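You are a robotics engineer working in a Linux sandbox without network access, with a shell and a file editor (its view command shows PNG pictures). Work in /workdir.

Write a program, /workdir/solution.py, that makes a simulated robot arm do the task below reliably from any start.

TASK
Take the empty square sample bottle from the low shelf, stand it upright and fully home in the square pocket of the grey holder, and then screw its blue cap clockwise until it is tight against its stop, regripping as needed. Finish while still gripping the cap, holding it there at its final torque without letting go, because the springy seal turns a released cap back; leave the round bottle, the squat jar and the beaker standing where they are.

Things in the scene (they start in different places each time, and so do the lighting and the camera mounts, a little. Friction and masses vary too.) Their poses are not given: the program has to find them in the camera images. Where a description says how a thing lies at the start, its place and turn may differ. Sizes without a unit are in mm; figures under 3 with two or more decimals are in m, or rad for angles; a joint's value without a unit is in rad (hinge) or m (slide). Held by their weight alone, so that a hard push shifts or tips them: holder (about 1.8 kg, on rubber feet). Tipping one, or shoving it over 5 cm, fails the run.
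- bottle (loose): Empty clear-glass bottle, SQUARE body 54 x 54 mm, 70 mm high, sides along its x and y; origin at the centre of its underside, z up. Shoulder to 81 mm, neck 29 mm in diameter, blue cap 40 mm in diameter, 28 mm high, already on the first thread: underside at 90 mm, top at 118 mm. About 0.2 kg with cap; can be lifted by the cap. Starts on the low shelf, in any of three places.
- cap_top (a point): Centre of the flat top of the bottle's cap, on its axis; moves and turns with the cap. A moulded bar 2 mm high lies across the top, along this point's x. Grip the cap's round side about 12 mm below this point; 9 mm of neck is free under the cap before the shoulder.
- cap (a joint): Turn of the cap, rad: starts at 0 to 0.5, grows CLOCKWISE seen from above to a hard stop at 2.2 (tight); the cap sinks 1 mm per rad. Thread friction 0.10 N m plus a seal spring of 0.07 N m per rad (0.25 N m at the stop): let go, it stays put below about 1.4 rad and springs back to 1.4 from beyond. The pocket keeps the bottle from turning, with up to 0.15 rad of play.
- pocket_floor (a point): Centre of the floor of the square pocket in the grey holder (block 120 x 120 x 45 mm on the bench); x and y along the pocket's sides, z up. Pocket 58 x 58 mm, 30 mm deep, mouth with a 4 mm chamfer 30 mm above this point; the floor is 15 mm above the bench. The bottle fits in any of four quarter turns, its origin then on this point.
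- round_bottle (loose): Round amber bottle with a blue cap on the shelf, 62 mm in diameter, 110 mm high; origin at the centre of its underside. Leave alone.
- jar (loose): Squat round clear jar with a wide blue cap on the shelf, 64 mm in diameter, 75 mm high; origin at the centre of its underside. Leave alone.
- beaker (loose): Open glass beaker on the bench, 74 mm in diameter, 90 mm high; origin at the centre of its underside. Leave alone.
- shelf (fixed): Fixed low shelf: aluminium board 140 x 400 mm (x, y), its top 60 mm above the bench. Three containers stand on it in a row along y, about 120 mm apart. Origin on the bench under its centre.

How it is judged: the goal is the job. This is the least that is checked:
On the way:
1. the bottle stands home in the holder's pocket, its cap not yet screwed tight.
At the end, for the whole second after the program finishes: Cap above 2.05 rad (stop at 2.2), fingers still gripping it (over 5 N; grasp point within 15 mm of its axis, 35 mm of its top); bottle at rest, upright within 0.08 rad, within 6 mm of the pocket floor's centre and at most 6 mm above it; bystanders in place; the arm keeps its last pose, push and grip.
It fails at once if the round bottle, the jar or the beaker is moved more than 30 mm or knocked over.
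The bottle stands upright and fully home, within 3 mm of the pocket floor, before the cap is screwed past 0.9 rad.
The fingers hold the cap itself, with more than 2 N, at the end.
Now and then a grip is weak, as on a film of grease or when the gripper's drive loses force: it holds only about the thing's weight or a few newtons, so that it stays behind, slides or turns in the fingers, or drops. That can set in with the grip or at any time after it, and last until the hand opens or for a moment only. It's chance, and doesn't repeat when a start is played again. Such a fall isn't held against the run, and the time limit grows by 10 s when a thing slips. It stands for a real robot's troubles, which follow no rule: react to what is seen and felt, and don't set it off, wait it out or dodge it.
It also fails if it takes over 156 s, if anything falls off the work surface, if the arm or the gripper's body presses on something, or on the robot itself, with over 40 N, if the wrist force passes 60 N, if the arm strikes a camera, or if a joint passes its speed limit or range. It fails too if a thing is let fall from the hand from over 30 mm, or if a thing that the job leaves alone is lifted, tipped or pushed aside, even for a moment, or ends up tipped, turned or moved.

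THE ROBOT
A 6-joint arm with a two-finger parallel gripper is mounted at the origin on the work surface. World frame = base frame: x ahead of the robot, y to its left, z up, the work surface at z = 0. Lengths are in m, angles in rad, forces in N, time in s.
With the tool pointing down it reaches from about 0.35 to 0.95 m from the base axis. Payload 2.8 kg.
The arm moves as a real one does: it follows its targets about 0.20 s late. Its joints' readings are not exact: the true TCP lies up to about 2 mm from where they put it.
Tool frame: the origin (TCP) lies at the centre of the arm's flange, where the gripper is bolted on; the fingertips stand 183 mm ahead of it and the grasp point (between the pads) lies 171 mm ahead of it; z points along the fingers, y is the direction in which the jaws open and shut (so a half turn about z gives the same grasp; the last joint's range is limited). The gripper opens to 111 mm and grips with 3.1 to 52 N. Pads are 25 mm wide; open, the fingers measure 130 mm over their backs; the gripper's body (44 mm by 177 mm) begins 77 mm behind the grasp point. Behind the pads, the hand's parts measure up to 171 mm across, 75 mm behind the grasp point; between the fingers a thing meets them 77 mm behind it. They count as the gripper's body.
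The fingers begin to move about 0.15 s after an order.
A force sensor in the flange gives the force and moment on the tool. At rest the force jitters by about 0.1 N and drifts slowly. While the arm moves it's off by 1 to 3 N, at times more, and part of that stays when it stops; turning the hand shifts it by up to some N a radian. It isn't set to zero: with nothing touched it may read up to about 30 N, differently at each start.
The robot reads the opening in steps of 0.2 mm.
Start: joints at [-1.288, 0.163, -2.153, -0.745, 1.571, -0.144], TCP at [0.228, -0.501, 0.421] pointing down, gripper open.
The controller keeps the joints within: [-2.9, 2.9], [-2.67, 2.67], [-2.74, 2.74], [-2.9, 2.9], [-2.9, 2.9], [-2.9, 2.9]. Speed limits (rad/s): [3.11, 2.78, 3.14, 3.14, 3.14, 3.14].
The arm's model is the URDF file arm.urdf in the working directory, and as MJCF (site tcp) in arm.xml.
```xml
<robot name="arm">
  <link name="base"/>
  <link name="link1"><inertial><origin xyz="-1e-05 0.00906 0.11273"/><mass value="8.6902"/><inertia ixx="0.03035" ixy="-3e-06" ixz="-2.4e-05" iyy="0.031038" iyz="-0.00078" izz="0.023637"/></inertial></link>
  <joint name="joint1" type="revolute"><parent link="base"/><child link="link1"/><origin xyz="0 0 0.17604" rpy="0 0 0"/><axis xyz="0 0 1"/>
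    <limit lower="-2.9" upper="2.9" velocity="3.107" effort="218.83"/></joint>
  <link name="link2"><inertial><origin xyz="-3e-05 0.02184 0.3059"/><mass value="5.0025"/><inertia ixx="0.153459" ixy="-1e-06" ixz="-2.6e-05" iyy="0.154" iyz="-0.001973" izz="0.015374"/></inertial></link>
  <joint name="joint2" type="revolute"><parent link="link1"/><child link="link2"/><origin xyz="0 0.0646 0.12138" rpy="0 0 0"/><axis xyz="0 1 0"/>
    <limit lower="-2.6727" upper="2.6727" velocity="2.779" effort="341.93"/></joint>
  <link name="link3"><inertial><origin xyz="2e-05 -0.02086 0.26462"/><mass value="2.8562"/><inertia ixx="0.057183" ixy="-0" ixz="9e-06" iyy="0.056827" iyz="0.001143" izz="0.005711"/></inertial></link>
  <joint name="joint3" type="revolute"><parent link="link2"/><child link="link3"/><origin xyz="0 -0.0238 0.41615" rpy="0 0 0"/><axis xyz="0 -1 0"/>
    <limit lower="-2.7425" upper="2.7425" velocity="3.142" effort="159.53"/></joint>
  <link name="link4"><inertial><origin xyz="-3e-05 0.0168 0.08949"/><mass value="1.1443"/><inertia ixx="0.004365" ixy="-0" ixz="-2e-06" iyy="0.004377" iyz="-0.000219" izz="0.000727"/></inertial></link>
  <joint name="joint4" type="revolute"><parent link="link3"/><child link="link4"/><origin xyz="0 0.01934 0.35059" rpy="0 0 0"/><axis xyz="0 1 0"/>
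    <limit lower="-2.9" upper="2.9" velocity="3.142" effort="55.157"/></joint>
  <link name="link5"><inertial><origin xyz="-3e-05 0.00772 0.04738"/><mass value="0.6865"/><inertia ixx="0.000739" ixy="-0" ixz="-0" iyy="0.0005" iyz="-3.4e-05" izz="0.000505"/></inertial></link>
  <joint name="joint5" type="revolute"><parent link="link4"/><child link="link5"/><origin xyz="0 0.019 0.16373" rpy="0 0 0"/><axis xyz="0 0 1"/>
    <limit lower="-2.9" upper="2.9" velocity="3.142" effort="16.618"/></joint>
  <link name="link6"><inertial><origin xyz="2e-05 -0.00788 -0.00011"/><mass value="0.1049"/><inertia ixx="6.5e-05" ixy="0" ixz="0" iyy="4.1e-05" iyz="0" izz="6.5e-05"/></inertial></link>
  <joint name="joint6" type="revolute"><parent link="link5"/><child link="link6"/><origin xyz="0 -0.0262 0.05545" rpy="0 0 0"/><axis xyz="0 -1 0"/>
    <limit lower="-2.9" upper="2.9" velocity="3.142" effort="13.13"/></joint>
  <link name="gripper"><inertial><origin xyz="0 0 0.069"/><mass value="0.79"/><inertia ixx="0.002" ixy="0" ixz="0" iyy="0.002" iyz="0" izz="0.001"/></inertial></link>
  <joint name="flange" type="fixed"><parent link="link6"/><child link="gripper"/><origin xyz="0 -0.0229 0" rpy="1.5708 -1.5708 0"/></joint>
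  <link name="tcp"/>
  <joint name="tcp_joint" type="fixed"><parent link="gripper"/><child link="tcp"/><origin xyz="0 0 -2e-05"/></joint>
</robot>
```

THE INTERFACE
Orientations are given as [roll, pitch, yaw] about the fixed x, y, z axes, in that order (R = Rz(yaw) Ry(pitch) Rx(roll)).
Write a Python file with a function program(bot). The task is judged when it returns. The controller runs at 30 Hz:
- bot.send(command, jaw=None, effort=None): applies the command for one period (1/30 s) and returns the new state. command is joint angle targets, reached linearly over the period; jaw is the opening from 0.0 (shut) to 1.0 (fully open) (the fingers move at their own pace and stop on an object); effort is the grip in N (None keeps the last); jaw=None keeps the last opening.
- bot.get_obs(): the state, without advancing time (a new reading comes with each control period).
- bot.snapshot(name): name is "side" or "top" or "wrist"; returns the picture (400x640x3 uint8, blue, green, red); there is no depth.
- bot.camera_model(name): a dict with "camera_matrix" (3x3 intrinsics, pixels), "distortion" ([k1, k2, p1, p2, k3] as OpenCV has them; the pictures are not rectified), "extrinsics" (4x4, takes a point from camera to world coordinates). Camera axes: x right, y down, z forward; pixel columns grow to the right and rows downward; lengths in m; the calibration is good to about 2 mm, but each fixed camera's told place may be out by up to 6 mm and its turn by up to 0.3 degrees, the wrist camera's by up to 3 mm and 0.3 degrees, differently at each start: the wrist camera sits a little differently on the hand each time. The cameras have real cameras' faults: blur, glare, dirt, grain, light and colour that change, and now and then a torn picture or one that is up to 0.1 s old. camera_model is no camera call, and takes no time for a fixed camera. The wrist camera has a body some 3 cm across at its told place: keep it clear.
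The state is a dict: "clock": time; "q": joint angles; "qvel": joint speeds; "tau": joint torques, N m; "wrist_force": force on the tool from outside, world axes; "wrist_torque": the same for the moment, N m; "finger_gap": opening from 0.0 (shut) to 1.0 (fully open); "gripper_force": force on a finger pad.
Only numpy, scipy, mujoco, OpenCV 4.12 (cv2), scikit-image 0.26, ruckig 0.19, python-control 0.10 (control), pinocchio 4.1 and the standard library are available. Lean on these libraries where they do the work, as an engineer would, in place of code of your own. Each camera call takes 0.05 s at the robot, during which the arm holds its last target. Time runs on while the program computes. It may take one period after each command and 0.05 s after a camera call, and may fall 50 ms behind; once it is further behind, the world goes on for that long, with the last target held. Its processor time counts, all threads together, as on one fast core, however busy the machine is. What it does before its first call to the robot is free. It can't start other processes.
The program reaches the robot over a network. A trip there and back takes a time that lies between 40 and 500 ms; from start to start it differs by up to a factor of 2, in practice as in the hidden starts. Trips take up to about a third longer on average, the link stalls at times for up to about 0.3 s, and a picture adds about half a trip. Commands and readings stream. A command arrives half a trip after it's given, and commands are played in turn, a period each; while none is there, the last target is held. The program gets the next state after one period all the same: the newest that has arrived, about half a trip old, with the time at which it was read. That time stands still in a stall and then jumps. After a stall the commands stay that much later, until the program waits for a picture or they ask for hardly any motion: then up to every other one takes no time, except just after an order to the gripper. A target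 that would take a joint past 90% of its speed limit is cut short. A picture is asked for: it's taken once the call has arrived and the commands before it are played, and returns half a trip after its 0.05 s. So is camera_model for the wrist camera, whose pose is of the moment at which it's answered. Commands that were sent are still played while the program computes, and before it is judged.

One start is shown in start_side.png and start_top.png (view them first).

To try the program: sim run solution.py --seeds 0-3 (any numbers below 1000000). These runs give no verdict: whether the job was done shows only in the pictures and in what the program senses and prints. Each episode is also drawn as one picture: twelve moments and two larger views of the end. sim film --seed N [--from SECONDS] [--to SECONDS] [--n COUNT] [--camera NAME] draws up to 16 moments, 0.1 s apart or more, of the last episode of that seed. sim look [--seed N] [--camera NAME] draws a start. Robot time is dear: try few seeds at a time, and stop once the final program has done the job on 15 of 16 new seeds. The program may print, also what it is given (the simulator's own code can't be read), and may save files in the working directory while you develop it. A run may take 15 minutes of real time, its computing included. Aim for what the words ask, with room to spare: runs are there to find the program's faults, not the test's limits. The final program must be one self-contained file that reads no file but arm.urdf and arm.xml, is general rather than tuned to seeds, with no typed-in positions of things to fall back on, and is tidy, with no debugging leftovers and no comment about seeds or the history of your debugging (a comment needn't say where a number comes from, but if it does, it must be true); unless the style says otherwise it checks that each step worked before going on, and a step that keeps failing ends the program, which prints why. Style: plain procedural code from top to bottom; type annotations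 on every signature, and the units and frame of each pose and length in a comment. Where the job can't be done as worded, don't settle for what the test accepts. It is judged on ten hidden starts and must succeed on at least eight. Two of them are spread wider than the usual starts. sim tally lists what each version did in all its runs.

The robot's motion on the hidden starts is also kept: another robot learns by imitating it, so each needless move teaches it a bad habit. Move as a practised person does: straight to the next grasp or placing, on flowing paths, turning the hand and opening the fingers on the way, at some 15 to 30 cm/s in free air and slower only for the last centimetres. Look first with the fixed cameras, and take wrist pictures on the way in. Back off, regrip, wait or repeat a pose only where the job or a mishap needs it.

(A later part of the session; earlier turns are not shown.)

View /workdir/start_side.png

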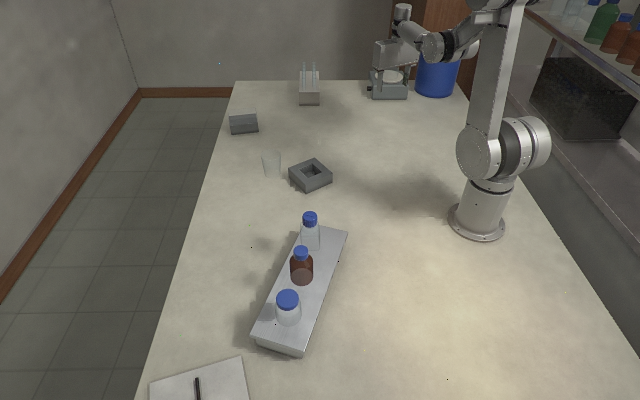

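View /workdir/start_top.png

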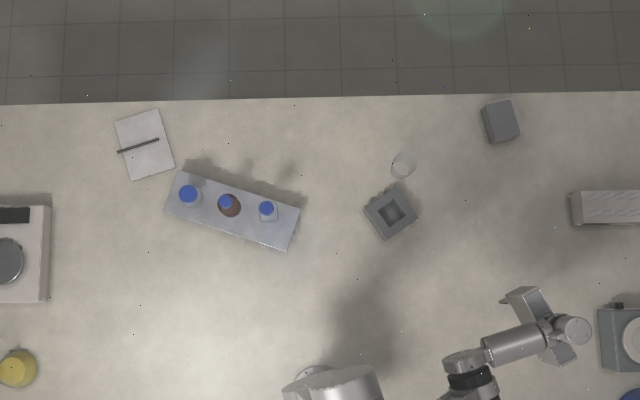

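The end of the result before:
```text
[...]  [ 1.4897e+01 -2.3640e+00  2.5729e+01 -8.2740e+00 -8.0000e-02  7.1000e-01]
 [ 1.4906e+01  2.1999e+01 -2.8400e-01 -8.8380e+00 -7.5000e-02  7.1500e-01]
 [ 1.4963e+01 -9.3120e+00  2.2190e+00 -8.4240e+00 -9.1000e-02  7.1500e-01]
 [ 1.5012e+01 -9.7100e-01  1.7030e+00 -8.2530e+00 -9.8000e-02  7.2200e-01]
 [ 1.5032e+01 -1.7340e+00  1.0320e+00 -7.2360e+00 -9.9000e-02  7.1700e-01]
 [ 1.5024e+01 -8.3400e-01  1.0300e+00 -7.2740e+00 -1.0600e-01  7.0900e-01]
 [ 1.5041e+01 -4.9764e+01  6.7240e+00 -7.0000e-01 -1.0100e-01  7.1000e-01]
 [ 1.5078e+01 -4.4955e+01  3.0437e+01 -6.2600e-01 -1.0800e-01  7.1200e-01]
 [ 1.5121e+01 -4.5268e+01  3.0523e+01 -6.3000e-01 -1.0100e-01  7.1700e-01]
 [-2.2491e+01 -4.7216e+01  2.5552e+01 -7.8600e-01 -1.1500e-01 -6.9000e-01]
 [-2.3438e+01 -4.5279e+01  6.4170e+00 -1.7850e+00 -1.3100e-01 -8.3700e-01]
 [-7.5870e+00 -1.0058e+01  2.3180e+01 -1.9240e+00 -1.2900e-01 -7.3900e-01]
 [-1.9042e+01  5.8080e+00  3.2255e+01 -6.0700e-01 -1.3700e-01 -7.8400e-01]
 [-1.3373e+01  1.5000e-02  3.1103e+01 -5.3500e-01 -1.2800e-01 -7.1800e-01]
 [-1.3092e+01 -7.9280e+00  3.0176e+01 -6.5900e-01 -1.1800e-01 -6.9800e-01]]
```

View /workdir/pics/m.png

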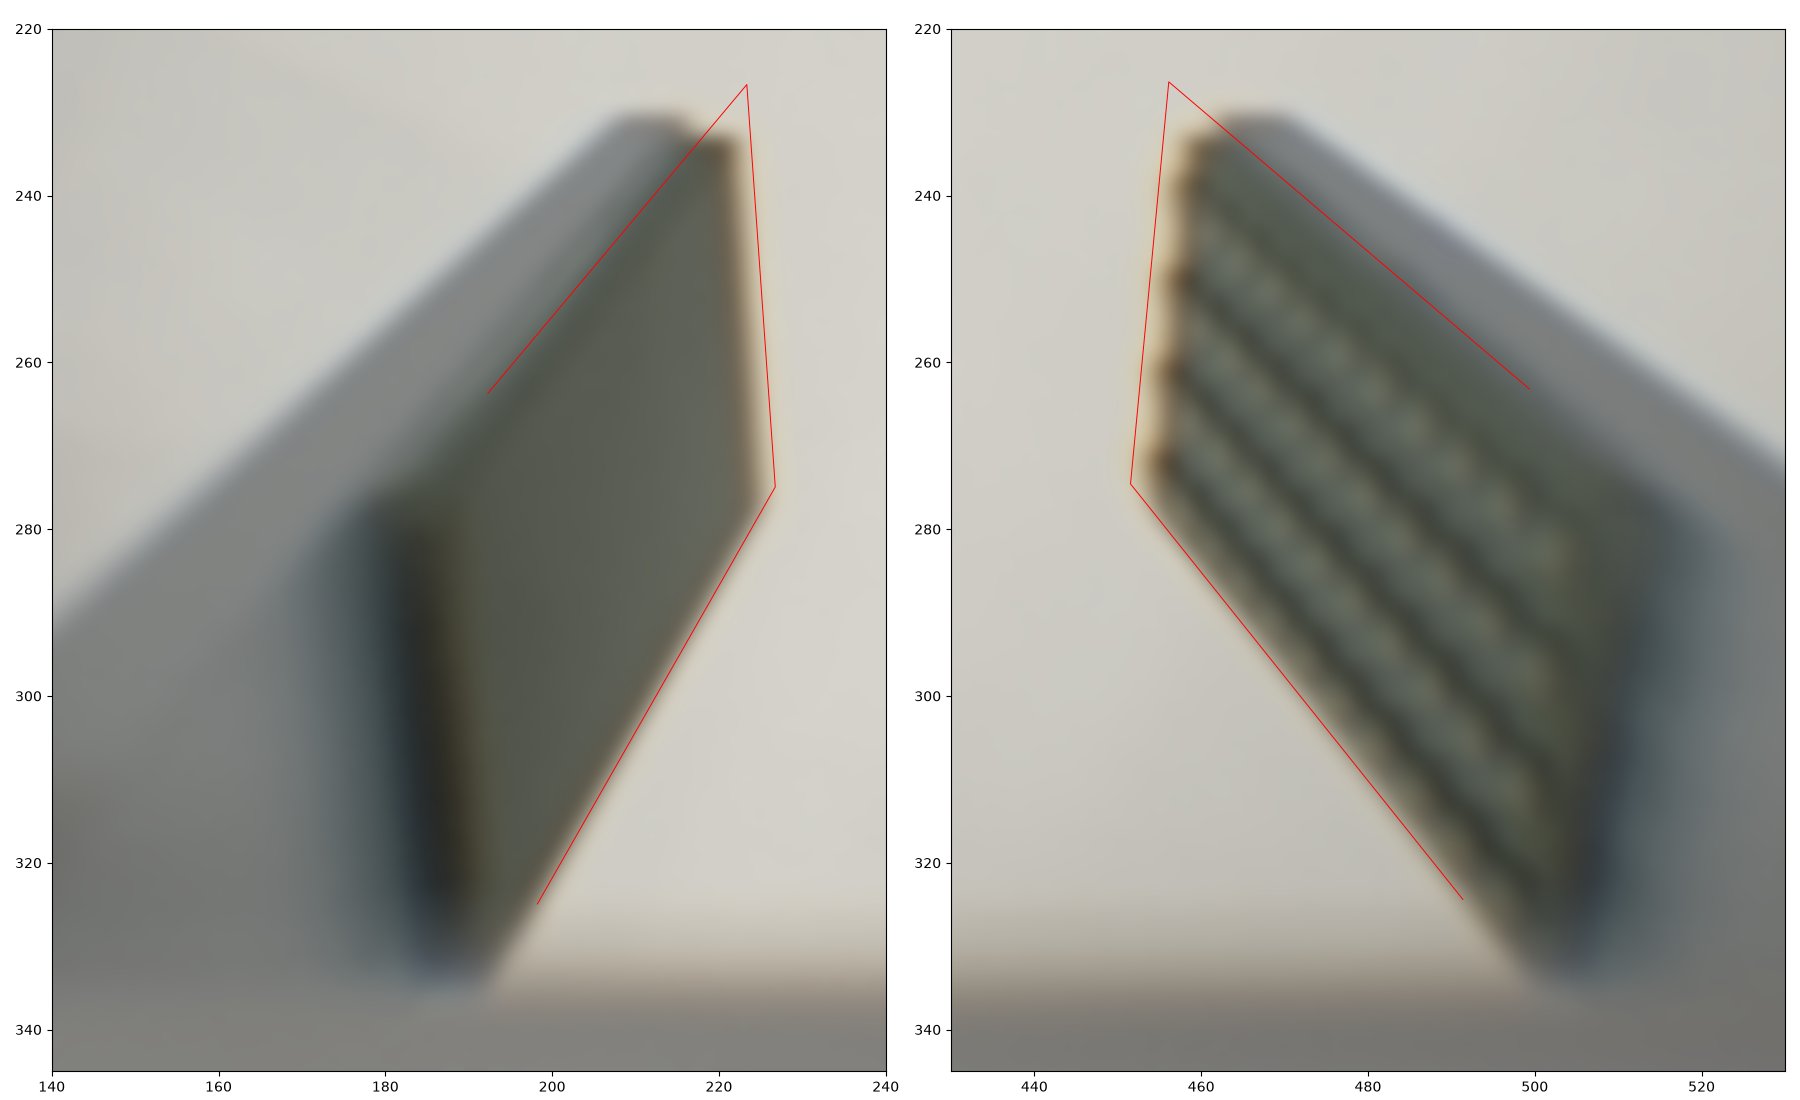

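```bash
cd /workdir; cat > dev/head.py <<'E'
"""Stand the square sample bottle in the holder's pocket and screw its cap tight.

Lengths are in m, angles in rad, forces in N, torques in N m and times in s.
World frame: the robot's base, z up from the bench. Tool frame: the flange,
z along the fingers, y along the jaws' travel.
A hand pose is [x, y, z, yaw] in the world frame: the place of the grasp point
and the heading of the tool's x axis, with the fingers pointing down.
"""
from typing import Any, Callable

import cv2
import numpy as np
import pinocchio as pin
from scipy import interpolate, ndimage, optimize

Array = np.ndarray
View = dict[str, Any]  # a camera model together with the maps made from one picture
Arm = dict[str, Any]  # the robot, its last target and its newest state

# The things, in m. Heights are above the bench unless said otherwise.
SHELF_TOP = 0.060
HOLDER_TOP = 0.045
HOLDER_HALF = 0.060
POCKET_FLOOR = 0.015
MOUTH_HALF = 0.032
BODY_HALF = 0.027
BODY_TOP = 0.070  # above the bottle's underside
CAP_TOP = 0.118  # above the bottle's underside
CAP_HEIGHT = 0.028
CAP_RADIUS = 0.020
CAP_MIDDLE = CAP_TOP - CAP_HEIGHT / 2  # above the bottle's underside
GRIP_HEIGHT = CAP_TOP - 0.012  # above the bottle's underside
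THREAD_PITCH = 0.001  # m per rad
CAP_STOP = 2.2  # rad, clockwise from the bottle's x axis
POCKET_PLAY = 0.075  # rad that the bottle can turn to either side in the pocket
QUARTER = np.pi / 2

# The robot.
PERIOD = 1 / 30  # s
GRASP_REACH = 0.171  # m along tool z
JAW_SPAN = 0.111  # m
# Outline of the +y finger as the wrist camera sees it: m, tool frame, y from the pad's face.
FINGER_EDGES = np.array([
    [[-0.0112, 0.0, 0.1450], [-0.0112, 0.0, 0.1805]],
    [[-0.0112, 0.0, 0.1805], [0.0112, 0.0, 0.1805]],
    [[0.0107, 0.0025, 0.1830], [0.0107, 0.0075, 0.1830]],
    [[0.0107, 0.0075, 0.1830], [0.0107, 0.0145, 0.1450]]])
MODEL = pin.buildModelFromUrdf("arm.urdf")
MODEL_DATA = MODEL.createData()
TCP = MODEL.getFrameId("tcp")

# The part of the bench in front of the arm that is searched: m, world frame.
CELL = 0.003
BENCH = np.stack(np.meshgrid(np.arange(0.2, 0.96, CELL), np.arange(-0.68, 0.68, CELL),
                             indexing="ij"), axis=-1)


# ---------------------------------------------------------------- geometry

def wrap(angle: float, period: float) -> float:
    """The angle nearest to zero that equals this one up to whole periods."""
    return (angle + period / 2) % period - period / 2


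def transform(frame: Array, points: Array) -> Array:
    """Points (m) taken through a 4x4 transform."""
    return points @ frame[:3, :3].T + frame[:3, 3]


def tool_frame(joints: Array) -> Array:
    """The 4x4 transform from the tool frame to the world frame."""
    pin.framesForwardKinematics(MODEL, MODEL_DATA, joints)
    return MODEL_DATA.oMf[TCP].homogeneous.copy()


def hand_pose(joints: Array) -> Array:
    """The hand pose at these joint angles."""
    tool = tool_frame(joints)
    return np.r_[tool[:3, 3] + GRASP_REACH * tool[:3, 2], np.arctan2(tool[0, 1], -tool[1, 1])]


def solve_joints(pose: Array, joints: Array) -> Array:
    """Joint angles for a hand pose, by Newton steps from the given ones."""
    goal = pin.SE3(pin.rpy.rpyToMatrix(np.pi, 0.0, pose[3]), pose[:3] + [0, 0, GRASP_REACH])
    for _ in range(30):
        error = pin.log6(pin.SE3(tool_frame(joints)).actInv(goal)).vector
        if np.abs(error).max() < 1e-6:
            return joints
        step = np.linalg.solve(pin.computeFrameJacobian(MODEL, MODEL_DATA, joints, TCP), error)
        joints = joints + step * min(1.0, 0.4 / np.abs(step).max())
    raise RuntimeError(f"the hand pose {pose.round(3)} is out of reach")


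def square_edges(poses: Array, half: float, height: float) -> Array:
    """The sides (n, 4, 2, 3) of level squares at poses (n, 3) of [x, y, yaw]; m, world frame."""
    angles = poses[:, 2:] + QUARTER * (np.arange(4) + 0.5)
    corners = np.stack([poses[:, :1] + half * np.sqrt(2) * np.cos(angles),
                        poses[:, 1:2] + half * np.sqrt(2) * np.sin(angles),
                        np.full_like(angles, height)], axis=-1)
    return np.stack([corners, np.roll(corners, -1, axis=1)], axis=2)


def cap_rims(centre: Array) -> Array:
    """Points on both rims of an upright cap around its centre; m, world frame."""
    angles = np.linspace(0, 2 * np.pi, 48, endpoint=False)
    ring = CAP_RADIUS * np.c_[np.cos(angles), np.sin(angles), np.zeros(48)]
    return centre + np.r_[ring + [0, 0, CAP_HEIGHT / 2], ring - [0, 0, CAP_HEIGHT / 2]]


def grid_search(score: Callable[[Array], Array], centre: Array, reach: Array,
                counts: tuple[int, ...]) -> tuple[Array, float]:
    """The best parameters within reach of a centre, on ever finer grids, and their score."""
    for _ in range(4):
        axes = [np.linspace(-r, r, n) for r, n in zip(reach, counts)]
        trials = centre + np.stack(np.meshgrid(*axes), axis=-1).reshape(-1, len(centre))
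        scores = score(trials)
        centre = trials[scores.argmax()]
        reach, counts = 2 * reach / (np.array(counts) - 1), (5,) * len(centre)
    return centre, float(scores.max())


# ---------------------------------------------------------------- pictures

def make_view(camera: dict[str, Array], picture: Array) -> View:
    """Colour and edge maps that hardly depend on exposure and white balance."""
    smooth = cv2.GaussianBlur(picture.astype(np.float32), (0, 0), 0.9) + 8
    blue, green, red = cv2.split(np.log(smooth))
    blueness, amber = blue - (np.maximum(green, red) + red) / 2, red - green
    grey = cv2.cvtColor(smooth, cv2.COLOR_BGR2GRAY)
    level = 8 * cv2.blur(grey, (21, 21))
    gradient = np.dstack([cv2.Sobel(grey, -1, 1, 0) / level, cv2.Sobel(grey, -1, 0, 1) / level])
    middle = np.s_[60:320:3, 140:500:3]
    return {**camera, "shade": np.log(grey), "gradient": gradient,
            "grain": max(0.002, float(np.median(np.abs(gradient[middle])))),
            "blue": blueness - np.median(blueness[middle]),
            "amber": amber - np.median(amber[middle])}


def project(view: View, points: Array) -> Array:
    """Pixels [column, row] of points (m, world frame)."""
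    local = transform(np.linalg.inv(view["extrinsics"]), points.reshape(-1, 3))
    flat = np.clip(local[:, :2] / np.maximum(local[:, 2:], 1e-3), -1.5, 1.5)
    radius2 = flat[:, :1] ** 2 + flat[:, 1:] ** 2
    k1, k2, _, _, k3 = view["distortion"]
    flat *= 1 + radius2 * (k1 + radius2 * (k2 + radius2 * k3))
    matrix = view["camera_matrix"]
    return (flat * matrix.diagonal()[:2] + matrix[:2, 2]).reshape(points.shape[:-1] + (2,))


def sample(image: Array, pixels: Array) -> Array:
    """An image's values at pixels (..., 2), zero outside it."""
    where = pixels.reshape(len(pixels), -1, 2).astype(np.float32)
    values = cv2.remap(image, where, None, cv2.INTER_LINEAR)
    return values.reshape(pixels.shape[:-1] + image.shape[2:])


def plan_view(view: View, image: Array, height: float) -> Array:
    """One of a view's maps laid onto the BENCH grid at a height (m above the bench)."""
    return sample(image, project(view, np.dstack([BENCH, np.full(BENCH.shape[:2], height)])))


def edge_contrast(view: View, edges: Array, strong: float) -> Array:
    """Signed contrast, -1 to 1, at points along edges (..., 2, 3) given in m, world frame."""
    along = np.linspace(0.06, 0.94, 16)[:, None]
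    ends = project(view, edges)
    run = ends[..., 1:, :] - ends[..., :1, :]
    gradient = sample(view["gradient"], ends[..., :1, :] + along * run)
    run /= np.linalg.norm(run, axis=-1, keepdims=True) + 1e-9
    across = gradient[..., 1] * run[..., 0] - gradient[..., 0] * run[..., 1]
    return across / (np.hypot(gradient[..., 0], gradient[..., 1]) + strong)


# ---------------------------------------------------------------- fixed cameras

def disc_mean(plan: Array, radius: float) -> Array:
    """The mean of a plan view over a disc of this radius (m) around each cell."""
    offsets = CELL * np.arange(-15, 16)
    disc = np.clip((radius - np.hypot(*np.meshgrid(offsets, offsets))) / CELL + 0.5, 0, 1)
    return cv2.filter2D(plan, -1, disc / disc.sum())


def spots(image: Array, faint: float) -> Array:
    """Small patches that stand out in a colour map, near 1 unless fainter than `faint`."""
    raised = cv2.morphologyEx(image, cv2.MORPH_TOPHAT, np.ones((41, 41)))
    raised = np.maximum(raised - np.median(raised[::4, ::4]), 0)
    return raised / np.maximum(cv2.dilate(cv2.blur(raised, (5, 5)), np.ones((25, 25))), faint)


def cap_scores(view: View, height: float, radius: float) -> Array:
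    """How much each BENCH cell looks like a blue cap of this radius at this height (m)."""
    plan = plan_view(view, spots(view["blue"], 0.25), height)
    return 2 * (disc_mean(plan, radius) - disc_mean(plan, radius * np.sqrt(2)))


def holder_scores(view: View) -> Array:
    """How much each BENCH cell looks like the holder's centre, for twelve yaws."""
    plan = plan_view(view, view["shade"], HOLDER_TOP)
    slope = np.gradient(plan, axis=0) + 1j * np.gradient(plan, axis=1)
    slope /= np.abs(slope) + max(0.01, 3 * np.median(np.abs(slope)))
    direction = slope ** 2  # the same for an edge from dark to light and from light to dark
    offsets = CELL * np.arange(-30, 31)
    scores = []
    for yaw in np.arange(12) * QUARTER / 12:
        local = (offsets[:, None] + 1j * offsets) * np.exp(-1j * yaw)
        ring = np.maximum(np.abs(local.real), np.abs(local.imag))
        weight = sum(np.exp(-((ring - half) / 0.004) ** 2) / half
                     for half in (HOLDER_HALF, MOUTH_HALF))
        pattern = weight / weight.sum() * np.sign((local ** 2).real) * np.exp(2j * yaw)
        scores.append(cv2.filter2D(direction.real, -1, pattern.real)
                      + cv2.filter2D(direction.imag, -1, pattern.imag))
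    return np.array(scores)


def agreed(top: Array, side: Array) -> Array:
    """Two cameras' scores on the BENCH grid joined, allowing for their calibration errors."""
    return (top + 0.8 * cv2.dilate(side, np.ones((11, 11))) + 0.2 * side) / 2


def best_place(scores: Array, taken: list[Array]) -> tuple[Array, float]:
    """The best BENCH cell (m, world frame) away from the taken places, and its score."""
    for place in taken:
        scores = np.where(np.linalg.norm(BENCH - place, axis=-1) < 0.05, -1.0, scores)
    return BENCH.reshape(-1, 2)[scores.argmax()], float(scores.max())


def find_containers(top: View, side: View) -> tuple[Array, Array, float]:
    """Places (m, world frame) of the square bottle and its two neighbours; the worst score."""
    narrow = agreed(*(cap_scores(v, SHELF_TOP + CAP_MIDDLE, CAP_RADIUS) for v in (top, side)))
    wide = agreed(*(cap_scores(v, SHELF_TOP + 0.070, 0.027) for v in (top, side)))
    amber = agreed(*(disc_mean(plan_view(v, spots(v["amber"], 0.15), SHELF_TOP + 0.04), 0.03)
                     for v in (top, side)))
    places, scores = [], []
    for _ in range(3):
        place, score = best_place(np.maximum(narrow, wide), places)
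        places.append(place)
        scores.append(score)
    near = [np.linalg.norm(BENCH - place, axis=-1) < 0.015 for place in places]
    round_bottle = max(range(3), key=lambda i: amber[near[i]].mean())
    jar, bottle = sorted({0, 1, 2} - {round_bottle},
                         key=lambda i: narrow[near[i]].max() - wide[near[i]].max())
    return places[bottle], np.array([places[round_bottle], places[jar]]), min(scores)


def find_holder(top: View, side: View, containers: list[Array]) -> tuple[Array, float]:
    """The holder's [x, y, yaw] (m and rad, world frame) and its score."""
    found = [best_place(agreed(*pair), containers)
             for pair in zip(holder_scores(top), holder_scores(side))]
    turn = int(np.argmax([score for _, score in found]))
    pose, _ = fit_holder(top, np.r_[found[turn][0], turn * QUARTER / 12], 0.003)
    return pose, found[turn][1]


def fit_holder(view: View, guess: Array, reach: float) -> tuple[Array, float]:
    """The holder's [x, y, yaw] (world frame) within reach (m) of a guess, and its score."""
    def score(poses: Array) -> Array:
        outer, mouth = (edge_contrast(view, square_edges(poses, half, HOLDER_TOP), 0.03)
                        for half in (HOLDER_HALF, MOUTH_HALF))
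        return (np.abs(outer.mean(axis=2)) + 0.3 * np.abs(mouth.mean(axis=2))).mean(axis=1)

    count = 2 * int(reach / 0.0025) + 1
    return grid_search(score, guess, np.array([reach, reach, 0.1]), (count, count, 5))


# ---------------------------------------------------------------- wrist camera

def fit_mount(view: View, tool: Array, gap: float) -> tuple[Array, float]:
    """The shift of the camera (m, tool frame) that puts the fingers where they are seen."""
    finger = FINGER_EDGES + [0, gap / 2, 0]
    fingers = np.r_[finger, finger[:, ::-1] * [1, -1, 1]]

    def score(shifts: Array) -> Array:
        edges = transform(tool, fingers - shifts[:, None, None])
        return np.abs(edge_contrast(view, edges, 0.08).mean(axis=2)).mean(axis=1)

    return grid_search(score, np.zeros(3), np.array([0.004, 0.004, 0.002]), (11, 11, 5))


def fit_cap(view: View, guess: Array, reach: float) -> tuple[Array, float] | None:
    """Centre (m, world frame) of an upright cap seen within reach (m) of a guess, and its misfit
    in pixels. The height comes from the cap's apparent size."""
    scale = view["camera_matrix"][0, 0] / np.linalg.norm(guess - view["extrinsics"][:3, 3])
    mask = cv2.morphologyEx(np.uint8(view["blue"] > 0.2), cv2.MORPH_OPEN, np.ones((5, 5)))
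    count, labels, stats, centres = cv2.connectedComponentsWithStats(mask)
    away = np.linalg.norm(centres - project(view, guess), axis=1) / scale
    large = stats[:, cv2.CC_STAT_AREA] > (CAP_RADIUS * scale) ** 2
    patches = [i for i in range(1, count) if large[i] and away[i] < reach]
    if not patches:
        return None
    patch = np.uint8(labels == min(patches, key=lambda i: away[i]))
    patch = cv2.dilate(patch, np.ones((3, 3)))
    patch &= view["blue"] > 0.5 * cv2.dilate(cv2.blur(view["blue"], (3, 3)), np.ones((9, 9)))
    angles = np.linspace(0, 2 * np.pi, 36, endpoint=False)
    directions = np.array([np.cos(angles), np.sin(angles)])
    extent = (cv2.convexHull(cv2.findNonZero(patch))[:, 0] @ directions).max(axis=0)

    def misfit(centre: Array) -> Array:
        return (project(view, cap_rims(centre)) @ directions).max(axis=0) - extent

    fit = optimize.least_squares(misfit, guess, loss="cauchy", x_scale=0.001)
    return fit.x, float(np.abs(fit.fun).mean())


def at_height(view: View, point: Array, height: float) -> Array:
    """A point (m, world frame) slid along the camera's line of sight to a known height."""
    eye = view["extrinsics"][:3, 3]
    return eye + (point - eye) * (height - eye[2]) / (point[2] - eye[2])


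def fit_bar(view: View, cap: Array) -> tuple[float, float]:
    """Heading (rad, world frame) of the bar on the cap centred here, and how clear it is."""
    yaws = np.linspace(0, np.pi, 180, endpoint=False)
    along = np.c_[np.cos(yaws), np.sin(yaws), np.zeros(180)][:, None, None]
    across = np.cross([0, 0, 1], along) * np.linspace(-0.005, 0.005, 25)[:, None, None]
    lines = cap + [0, 0, CAP_HEIGHT / 2 + 0.001] + across + along * [[-0.015], [0.015]]
    scores = edge_contrast(view, lines, 0.03).mean(axis=2).var(axis=1)
    scores = ndimage.gaussian_filter1d(scores, 1.5, mode="wrap")
    return float(yaws[scores.argmax()]), float(scores.max() / (np.median(scores) + 1e-9))


def body_scores(view: View, cap: Array, yaws: Array) -> Array:
    """How well the glass body's outline shows under a cap (m, world frame) at each yaw."""
    view = {**view, "gradient": view["gradient"].copy()}
    hidden = cv2.convexHull(project(view, cap + 1.15 * (cap_rims(cap) - cap)).astype(np.int32))
    cv2.fillConvexPoly(view["gradient"], hidden, (0, 0))
    base = cap[2] - CAP_MIDDLE
    shifts = 0.0008 * np.array([[x, y, 0] for x in (-1, 0, 1) for y in (-1, 0, 1)])
    scores = []
    for yaw in yaws:
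        pose = np.array([[cap[0], cap[1], yaw]])
        sides = np.concatenate([square_edges(pose, BODY_HALF, z)[0] for z in (base, base + BODY_TOP)])
        corners = (0.94 * sides + 0.06 * sides[:, ::-1]).reshape(-1, 3)  # rounded off
        order = cv2.convexHull(project(view, corners).astype(np.float32), returnPoints=False)[:, 0]
        outline = np.stack([corners[order], corners[np.roll(order, 1)]], axis=1)
        lengths = np.linalg.norm(np.diff(project(view, outline), axis=1)[:, 0], axis=1)
        contrast = edge_contrast(view, outline + shifts[:, None, None], 3 * view["grain"])
        scores.append((contrast.mean(axis=2) @ lengths).max() / lengths.sum())
    return np.array(scores)
E
cat > dev/t4.py <<'E'
import sys;sys.path.insert(0,'dev')
from head import *;import glob,pickle,time
import matplotlib.pyplot as plt
cv2.setNumThreads(1);np.set_printoptions(precision=4,suppress=True)
Ds=[pickle.load(open(f,'rb')) for f in sorted(glob.glob('data/col*'))]
f,ax=plt.subplots(2,2,figsize=(14,9))
for D,a in zip(Ds,ax.flat):
    t=time.time();top,side=make_view(*D['top']),make_view(*D['side']);b,o,s=find_containers(top,side);t1=time.time();h,hs=find_holder(top,side,[b,*o]);print('\n',b,o.ravel(),s,h,hs,t1-t,time.time()-t1)
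    for k in('hover','hover2','hover3','grip','lift','over'):
        t=time.time();m,im,st,_=D[k];v=make_view(m,im);T=tool_frame(st['q'])
        r=fit_mount(v,T,st['finger_gap']*JAW_SPAN)
        if k=='hover':sh=r[0]
        v['extrinsics']=v['extrinsics'].copy();v['extrinsics'][:3,3]+=T[:3,:3]@sh
        hp=hand_pose(st['q']);c=fit_cap(v,np.r_[b,.164] if 'hov' in k else hp[:3],0.03)
        if c is None:print(k,r);continue
        cc=at_height(v,c[0],.164 if 'hov' in k else hp[2]-.002);bar=fit_bar(v,cc);th=np.linspace(-.5,1.07,80);S=body_scores(v,cc,bar[0]+th);a.plot(th,S,label=k)
        print(k,r[0]*1e3,round(r[1],2),c[0],round(c[1],2),cc,((cc-hp[:3])@T[:3,:3]*1e3).round(1),np.array(bar),round(th[S.argmax()],3),round(time.time()-t,2))
    t=time.time();print('holder',fit_holder(v,h,0.02),time.time()-t)
    m,im,st,_=D['mid'];v=make_view(m,im);v['extrinsics'][:3,3]+=tool_frame(st['q'])[:3,:3]@sh;print('mid',fit_holder(v,h,0.02));a.legend()
plt.savefig('pics/p.png')
D=pickle.load(open(sorted(glob.glob('data/probe*'))[0],'rb'))
R=np.array([np.r_[fit_mount(make_view(D['wrist'][0],cv2.imread(f'looks/wrist_{s}.png')),tool_frame(D['q']),.111)] for s in range(40)]);print(R.mean(0),R.std(0),R.min(0),R.max(0))
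for c in('top','side'):
  out=[]
  for s in range(100):
    M=holder_scores(make_view(D[c][0],cv2.imread(f'looks/{c}_{s}.png'))).max(0);p,a=best_place(M,[]);_,b=best_place(M,[p]);out.append((a/b,s,a,b,*p))
  print(np.array(sorted(out))[[0,1,2,3,4,5,6,7,8,20,50]])
E
python3 dev/t4.py
```

View /workdir/pics/p.png

```text

 [0.569 0.145] [0.557 0.265 0.578 0.019] 0.5374391078948975 [ 0.509  -0.212   1.3215] 0.5346811413764954 0.11432075500488281 0.2525980472564697
hover [1.4   1.6   0.375] 0.48 [0.5666 0.1342 0.1538] 0.43 [0.5693 0.1362 0.164 ] [-2.   9.3 71.5] [ 1.2392 75.4385] 0.295 0.03
hover2 [1.9 1.8 0. ] 0.51 [0.5673 0.1312 0.157 ] 0.45 [0.5678 0.1321 0.164 ] [44.6 13.2 50.6] [ 1.2566 36.5665] 0.255 0.03
hover3 [1.3  1.8  0.25] 0.48 [0.5689 0.1363 0.1577] 0.56 [0.5706 0.1373 0.164 ] [ 4.9  0.1 41.6] [ 1.2392 27.2351] 0.275 0.03
grip [0.3   1.9   3.125] 0.37 [0.567  0.1366 0.1591] 0.75 [0.5688 0.1376 0.164 ] [ 3.1 -0.5  2. ] [ 1.2392 16.6248] 0.295 0.03
lift [1.1 1.7 1. ] 0.36 [0.5655 0.1363 0.285 ] 1.87 [0.5678 0.1375 0.2911] [ 2.9 -0.6  2. ] [ 1.2392 15.7373] 0.295 0.03
over [ 3.8    0.8   -3.625] 0.27 [ 0.5108 -0.2113  0.1684] 2.47 [ 0.5119 -0.2107  0.1713] [ 3.3 -0.6  2. ] [ 1.2392 17.7838] -0.421 0.03
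holder (array([ 0.5074, -0.222 ,  1.284 ]), 0.6242427674195002) 0.0073146820068359375
mid (array([ 0.5099, -0.2229,  1.3027]), 0.8787006802414987)

 [0.602 0.085] [0.629 0.22  0.647 0.331] 0.3994766175746918 [ 0.3879 -0.1876  1.0097] 0.5584543347358704 0.10180497169494629 0.2517824172973633
hover (array([ 0.0014, -0.0012,  0.0011]), 0.43340652383645406)
hover2 (array([ 0.0015, -0.0011,  0.0009]), 0.4385189677037077)
hover3 (array([ 0.0021, -0.001 ,  0.0005]), 0.4865369671716927)
grip [ 2.2  -0.7  -2.25] 0.41 [0.6531 0.341  0.1628] 4.15 [0.6533 0.3412 0.1634] [10.3 -2.6  2. ] [ 0.8378 89.7694] 0.871 0.03
lift (array([ 0.0021, -0.0013, -0.0005]), 0.4128320865946513)
over (array([ 0.0008, -0.0009,  0.0027]), 0.3630201463654983)
holder (array([ 0.3851, -0.1929,  0.9972]), 0.7612035631550764) 0.007119894027709961
mid (array([ 0.381 , -0.1886,  0.9847]), 0.6608888892206028)

 [0.545 0.151] [0.461 0.385 0.494 0.271] 0.5403274297714233 [ 0.5735 -0.1947  1.3961] 0.5278468728065491 0.10021638870239258 0.2505319118499756
hover [ 2.5   -0.5   -0.875] 0.42 [0.5314 0.1493 0.156 ] 0.3 [0.5338 0.1507 0.164 ] [-9.6 -3.3 71.6] [ 1.8675 92.0224] 0.454 0.03
hover2 [ 3.2   -0.6   -0.875] 0.48 [0.5307 0.1446 0.157 ] 0.73 [0.5315 0.1454 0.164 ] [36.4  1.4 50.6] [ 1.885  81.3361] 0.454 0.03
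hover3 [ 1.8  -0.7   0.25] 0.34 [0.5343 0.15   0.1605] 0.3 [0.5353 0.1506 0.164 ] [ 5.2 -0.  41.4] [  1.8675 117.5558] 0.474 0.03
grip [ 2.  -0.7  0. ] 0.3 [0.5321 0.1493 0.16  ] 0.39 [0.5337 0.1503 0.1644] [ 3.1 -0.4  2. ] [ 1.8675 27.6826] 0.494 0.03
lift [ 4.3  -0.8   3.75] 0.29 [0.5311 0.1491 0.2866] 0.48 [0.5329 0.1502 0.2915] [ 3.2 -0.4  2. ] [ 1.8675 32.8517] 0.474 0.03
over [ 3.3  -0.8   3.75] 0.27 [ 0.5766 -0.1934  0.1676] 0.47 [ 0.5779 -0.1926  0.1713] [ 3.4 -0.4  2. ] [ 1.885 60.856] 1.05 0.03
holder (array([ 0.5676, -0.1966,  1.3711]), 0.5654270021427573) 0.007276773452758789
mid (array([ 0.5651, -0.1979,  1.3774]), 0.690847686331723)

 [0.656 0.223] [0.557 0.016 0.584 0.139] 0.5601519346237183 [ 0.5158 -0.2386  0.9725] 0.5288395881652832 0.09906315803527832 0.24394559860229492
hover [ 0.6   -0.1    0.375] 0.52 [0.6499 0.2269 0.1599] 0.37 [0.651  0.2276 0.164 ] [-1.7 -5.3 71.3] [ 2.6704 62.9571] 0.275 0.03
hover2 [0.6  0.   0.25] 0.46 [0.6506 0.2229 0.1617] 0.26 [0.6508 0.2231 0.164 ] [45.9 -0.9 50.5] [ 2.6704 80.3612] 0.255 0.03
hover3 [ 0.5 -0.1  0. ] 0.43 [0.651  0.2286 0.1624] 0.35 [0.6515 0.2289 0.164 ] [ 3.1 -1.4 42.3] [ 2.6878 63.4767] 0.255 0.03
grip [ 1.7  -0.1  -3.75] 0.3 [0.65   0.2268 0.1612] 1.05 [0.651  0.2275 0.164 ] [ 2.  -0.1  2. ] [ 2.6704 96.7516] 0.275 0.03
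lift [ 0.6 -0.3 -0.5] 0.31 [0.6513 0.2284 0.2986] 3.84 [0.6487 0.2266 0.2914] [ 0.1 -0.2  2. ] [ 2.6704 96.9743] 0.275 0.03
over [ 0.4  -0.3  -0.25] 0.3 [ 0.5159 -0.2328  0.1691] 1.78 [ 0.5166 -0.2324  0.171 ] [ 2.1 -0.2  2. ] [ 2.6529 85.492 ] -0.122 0.03
holder (array([ 0.5104, -0.233 ,  0.96  ]), 0.6971635339667008) 0.007096767425537109
mid (array([ 0.5098, -0.233 ,  0.9663]), 0.7483253019752001)
[ 0.0009 -0.0001 -0.0004  0.5281] [0.0013 0.0012 0.0013 0.0322] [-0.002  -0.0024 -0.0031  0.4494] [0.0031 0.0027 0.0024 0.5852]
[[ 1.0638 22.      0.2422  0.2277  0.596   0.148 ]
 [ 1.2712 60.      0.4782  0.3762  0.395  -0.323 ]
 [ 1.5271 93.      0.3774  0.2471  0.464  -0.155 ]
 [ 1.5801 76.      0.3422  0.2166  0.419  -0.128 ]
 [ 1.5832 17.      0.4419  0.2791  0.488  -0.362 ]
 [ 1.5853 11.      0.4425  0.2791  0.581  -0.23  ]
 [ 1.6423 94.      0.4776  0.2908  0.512  -0.272 ]
 [ 1.6912 43.      0.4573  0.2704  0.395  -0.164 ]
 [ 1.7188 81.      0.4437  0.2581  0.563  -0.275 ]
 [ 1.8662 99.      0.5286  0.2832  0.353  -0.236 ]
 [ 2.1001  8.      0.4608  0.2194  0.368  -0.203 ]]
[[ 1.4349 96.      0.335   0.2335  0.41   -0.14  ]
 [ 1.4673 39.      0.5259  0.3584  0.452  -0.095 ]
 [ 1.4928 97.      0.4298  0.2879  0.515  -0.302 ]
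 [ 1.5604 89.      0.515   0.3301  0.371  -0.305 ]
 [ 1.5841 40.      0.5004  0.3159  0.44   -0.188 ]
 [ 1.5989 71.      0.5131  0.3209  0.548  -0.284 ]
 [ 1.6103 15.      0.6035  0.3747  0.395  -0.161 ]
 [ 1.6153 26.      0.4487  0.2778  0.491  -0.194 ]
 [ 1.6194 77.      0.4789  0.2957  0.542  -0.266 ]
 [ 1.7137 12.      0.6751  0.394   0.551  -0.353 ]
 [ 1.907  53.      0.6763  0.3546  0.368  -0.173 ]]
```

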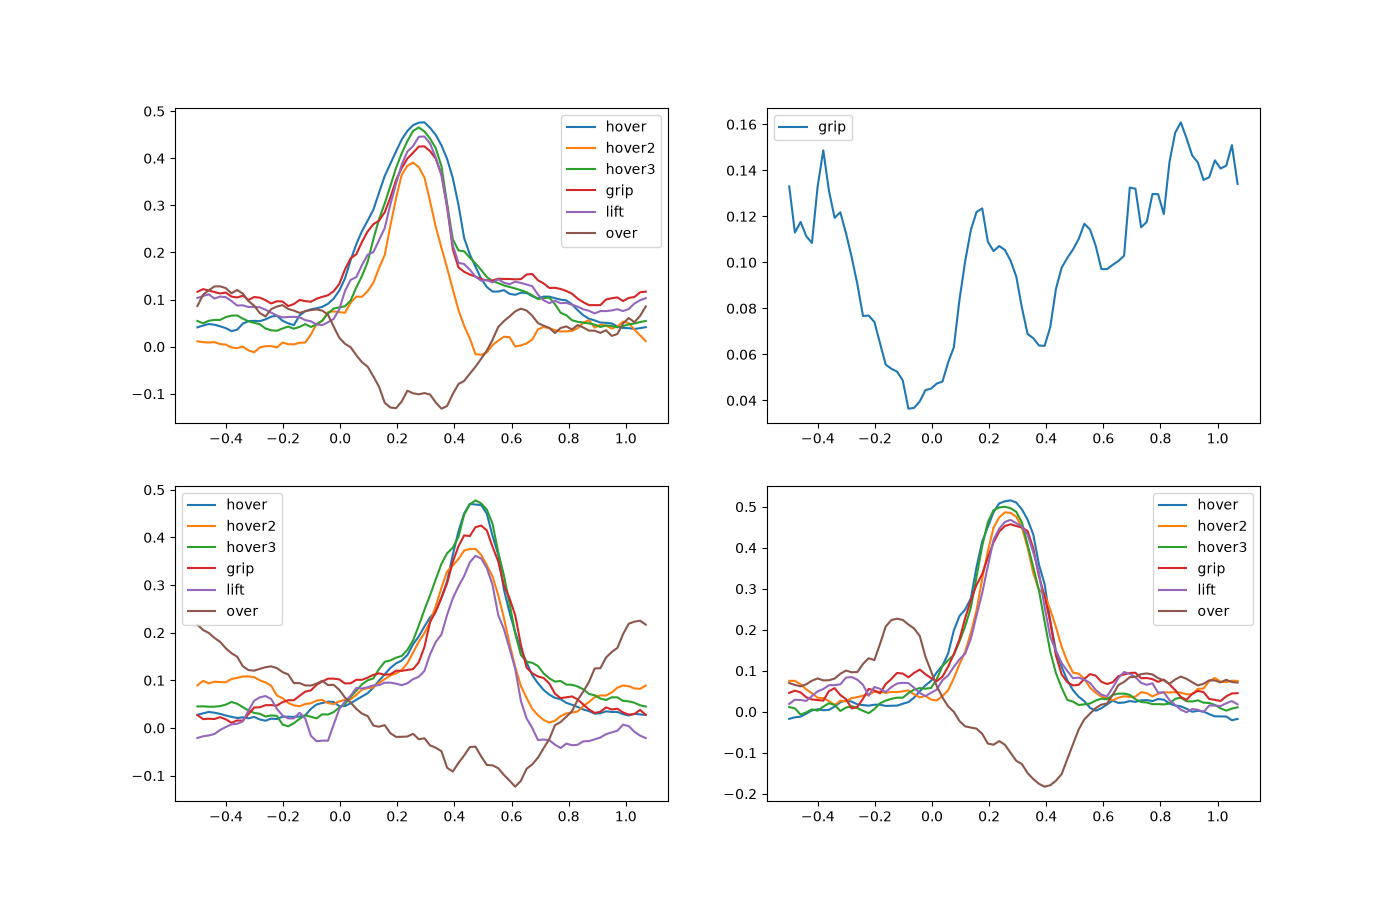

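```bash
cd /workdir; cat dev/head.py > dev/lash.py; cat >> dev/lash.py <<'E'
def program(bot):
    cv2.setNumThreads(1);np.set_printoptions(precision=2,suppress=True,linewidth=200)
    s=bot.get_obs();q=s['q'].copy();p=hand_pose(q);WM=bot.camera_model('wrist');TC=np.linalg.inv(tool_frame(q))@WM['extrinsics']
    top,side=[make_view(bot.camera_model(n),bot.snapshot(n)) for n in('top','side')]
    h,_=find_holder(top,side,[])
    def go(g):
        nonlocal p,q
        a=p.copy();n=int(30*max(0.5,1.6*np.linalg.norm((g-a)[:3])/.25,abs(g-a)[3]*1.2))
        for i in range(1,n+13):
            t=min(1,i/n);p=a+(g-a)*t**3*(10-15*t+6*t*t);q=solve_joints(p,q);bot.send(q)
        im=bot.snapshot('wrist');o=bot.get_obs();T=tool_frame(o['q']);v=make_view({**WM,'extrinsics':T@TC},im);sh=fit_mount(v,T,.111)[0]
        f,sc=fit_holder(v,h,.02);d=(f-h)*1e3
        print('cmd',np.array([(g-b)[:2]@r[:2],(g-b)[:2]@tn[:2],(g-b)[2]])*1e3,round(g[3],2),'seen r,t,yaw',np.array([d[:2]@r[:2],d[:2]@tn[:2],d[2]]),round(sc,2),'mount',sh*1e3,'dq',(o['q']-q)*1e3)
    a=np.arctan2(h[1],h[0]);b=np.r_[h[:2],0.14,a];r=np.r_[np.cos(a),np.sin(a),0,0];tn=np.r_[-r[1],r[0],0,0];z=np.array([0,0,1,0]);w=np.array([0,0,0,1.])
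    for g in (b,b+.01*tn,b+.008*tn,b+.005*tn,b-.01*tn,b-.007*tn,b,b+.01*r,b-.01*r,b+.03*z,b,b-w,b-2*w,b-2.8*w,b-2.5*w):go(g)
E
sim run dev/lash.py --seeds 4-5
```

```text
seed 4: ran (34.7 s, 0.21 s of it while the program computed)
  peaks (forces smoothed over 0.04 s; joint_speed as a share of its limit): {'wrist_N': 1.03, 'joint_speed': 0.47}
  printed:
    cmd [0. 0. 0.] -0.38 seen r,t,yaw [ 3.94  1.93 -6.25] 0.93 mount [ 0.2  -0.1  -2.75] dq [-0.12 -0.15 -0.05 -0.13  0.01  0.02]
    cmd [-0. 10.  0.] -0.38 seen r,t,yaw [ 3.53  2.1  -6.25] 0.96 mount [ 0.2  -0.1  -2.88] dq [-0.07 -0.    0.   -0.    0.   -0.06]
    cmd [0. 8. 0.] -0.38 seen r,t,yaw [ 3.71  0.82 -6.25] 0.96 mount [ 0.3  -0.1  -2.88] dq [1.2  0.04 0.09 0.05 0.01 0.12]
    cmd [0. 5. 0.] -0.38 seen r,t,yaw [3.65 1.81 0.  ] 0.95 mount [ 0.3  -0.1  -2.88] dq [-0.01  0.09  0.19  0.1   0.01 -0.  ]
    cmd [  0. -10.   0.] -0.38 seen r,t,yaw [ 4.06  1.64 -6.25] 0.92 mount [ 0.2  -0.1  -2.75] dq [ 0.22  0.   -0.    0.    0.01 -0.  ]
    cmd [ 0. -7.  0.] -0.38 seen r,t,yaw [ 3.99  4.31 -6.25] 0.92 mount [ 0.3  -0.1  -2.88] dq [-0.55  0.06  0.12  0.06  0.01 -0.12]
    cmd [0. 0. 0.] -0.38 seen r,t,yaw [ 3.65  1.81 -6.25] 0.94 mount [ 0.2  -0.1  -2.88] dq [-0.08  0.12  0.24  0.13  0.01 -0.  ]
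    cmd [10. -0.  0.] -0.38 seen r,t,yaw [ 4.35  1.75 -6.25] 0.9 mount [ 0.1  -0.1  -2.75] dq [ 0.2  -0.14 -0.1  -0.04  0.01  0.39]
    cmd [-10.   0.   0.] -0.38 seen r,t,yaw [ 3.25  0.3  -6.25] 0.97 mount [ 0.3  -0.1  -2.88] dq [0.18 0.49 0.14 0.15 0.01 0.05]
    cmd [ 0.  0. 30.] -0.38 seen r,t,yaw [  4.17   1.35 -12.5 ] 0.89 mount [ 0.3 -0.2 -3. ] dq [-1.91 -0.08 -0.13 -0.08  0.01 -0.25]
    cmd [0. 0. 0.] -0.38 seen r,t,yaw [ 3.65  1.81 -6.25] 0.94 mount [ 0.3  -0.1  -2.88] dq [ 0.15 -0.15  0.22  0.15  0.01  0.39]
    cmd [0. 0. 0.] -1.38 seen r,t,yaw [ 3.59  2.8  -6.25] 0.94 mount [ 0.3  -0.1  -2.75] dq [ 0.15 -0.15  0.   -0.01  0.01 -0.16]
    cmd [0. 0. 0.] -2.38 seen r,t,yaw [4.52 0.48 0.  ] 0.85 mount [ 0.3  -0.3  -3.25] dq [ 0.15 -0.15  0.   -0.    0.   -0.05]
    cmd [0. 0. 0.] -3.18 seen r,t,yaw [ 3.88  1.23 -6.25] 0.97 mount [ 0.   -0.1  -2.88] dq [ 0.15 -0.15  0.    0.    0.   -0.16]
    cmd [0. 0. 0.] -2.88 seen r,t,yaw [3.88 1.23 6.25] 0.98 mount [ 0.1  -0.1  -2.75] dq [ 0.15  1.13  0.   -0.   -0.    0.24]
seed 5: ran (29.73 s, 0.21 s of it while the program computed)
  peaks (forces smoothed over 0.04 s; joint_speed as a share of its limit): {'wrist_N': 1.1, 'joint_speed': 0.45}
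  printed:
    cmd [0. 0. 0.] -0.41 seen r,t,yaw [  4.15  -0.93 -18.75] 0.74 mount [-1.3  -0.8  -1.63] dq [-0.21 -0.22 -0.09 -0.    0.01 -0.05]
    cmd [-0. 10.  0.] -0.41 seen r,t,yaw [  2.71  -1.55 -18.75] 0.75 mount [-1.5  -0.9  -1.38] dq [-0.12  0.    0.   -0.16  0.01 -0.01]
    cmd [-0.  8.  0.] -0.41 seen r,t,yaw [  2.51  -2.66 -25.  ] 0.74 mount [-1.5  -0.9  -1.38] dq [ 1.59  0.05  0.1  -0.11  0.01  0.22]
    cmd [0. 5. 0.] -0.41 seen r,t,yaw [  3.    -1.43 -25.  ] 0.66 mount [-1.4  -0.9  -1.63] dq [ 0.04  0.1   0.21 -0.05  0.01  0.  ]
    cmd [  0. -10.   0.] -0.41 seen r,t,yaw [  4.43  -0.81 -18.75] 0.75 mount [-1.4  -0.9  -1.75] dq [ 0.14  0.    0.   -0.16  0.01  0.01]
    cmd [ 0. -7.  0.] -0.41 seen r,t,yaw [  4.06   0.05 -18.75] 0.75 mount [-1.4  -0.9  -1.75] dq [-0.26  0.07  0.14 -0.08  0.01 -0.13]
    cmd [0. 0. 0.] -0.41 seen r,t,yaw [  4.02  -0.65 -25.  ] 0.72 mount [-1.4  -0.9  -1.75] dq [-0.09  0.14  0.28 -0.01  0.01 -0.  ]
    cmd [10. -0.  0.] -0.41 seen r,t,yaw [  2.88  -1.14 -25.  ] 0.79 mount [-1.4  -0.9  -1.75] dq [ 0.04 -0.15 -0.09 -0.17  0.01  0.  ]
    cmd [-10.   0.   0.] -0.41 seen r,t,yaw [  3.7   -1.47 -25.  ] 0.77 mount [-1.4  -0.9  -1.75] dq [0.18 0.58 0.21 0.25 0.01 0.13]
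    cmd [ 0.  0. 30.] -0.41 seen r,t,yaw [  1.85  -1.92 -12.5 ] 0.74 mount [-1.4  -0.9  -1.75] dq [-3.16  0.87 -0.5  -0.44  0.   -0.28]
    cmd [0. 0. 0.] -0.41 seen r,t,yaw [  3.74  -0.77 -25.  ] 0.73 mount [-1.4  -0.8  -1.63] dq [ 0.08 -1.39  0.44  0.37  0.01 -0.01]
    cmd [0. 0. 0.] -1.41 seen r,t,yaw [  2.26  -2.09 -18.75] 0.86 mount [-1.3  -0.8  -1.63] dq [ 0.07 -0.01  0.01  0.    0.   -0.15]
    cmd [0. 0. 0.] -2.41 seen r,t,yaw [  0.46  -1.85 -25.  ] 0.89 mount [-1.3  -0.8  -1.63] dq [ 0.07 -0.01  0.01 -0.    0.   -0.17]
    cmd [0. 0. 0.] -3.21 seen r,t,yaw [  0.08  -0.98 -25.  ] 0.91 mount [-1.4  -0.8  -1.63] dq [ 0.07 -0.02  0.01  0.   -0.   -0.19]
    cmd [0. 0. 0.] -2.91 seen r,t,yaw [  0.62  -1.43 -12.5 ] 0.93 mount [-1.1  -0.8  -1.63] dq [ 0.08 -0.02  0.01  0.    0.    0.61]
seed 4 drawn, picture: /workdir/pics/film_8_4.png
seed 5 drawn, picture: /workdir/pics/film_8_5.png
2 run
```

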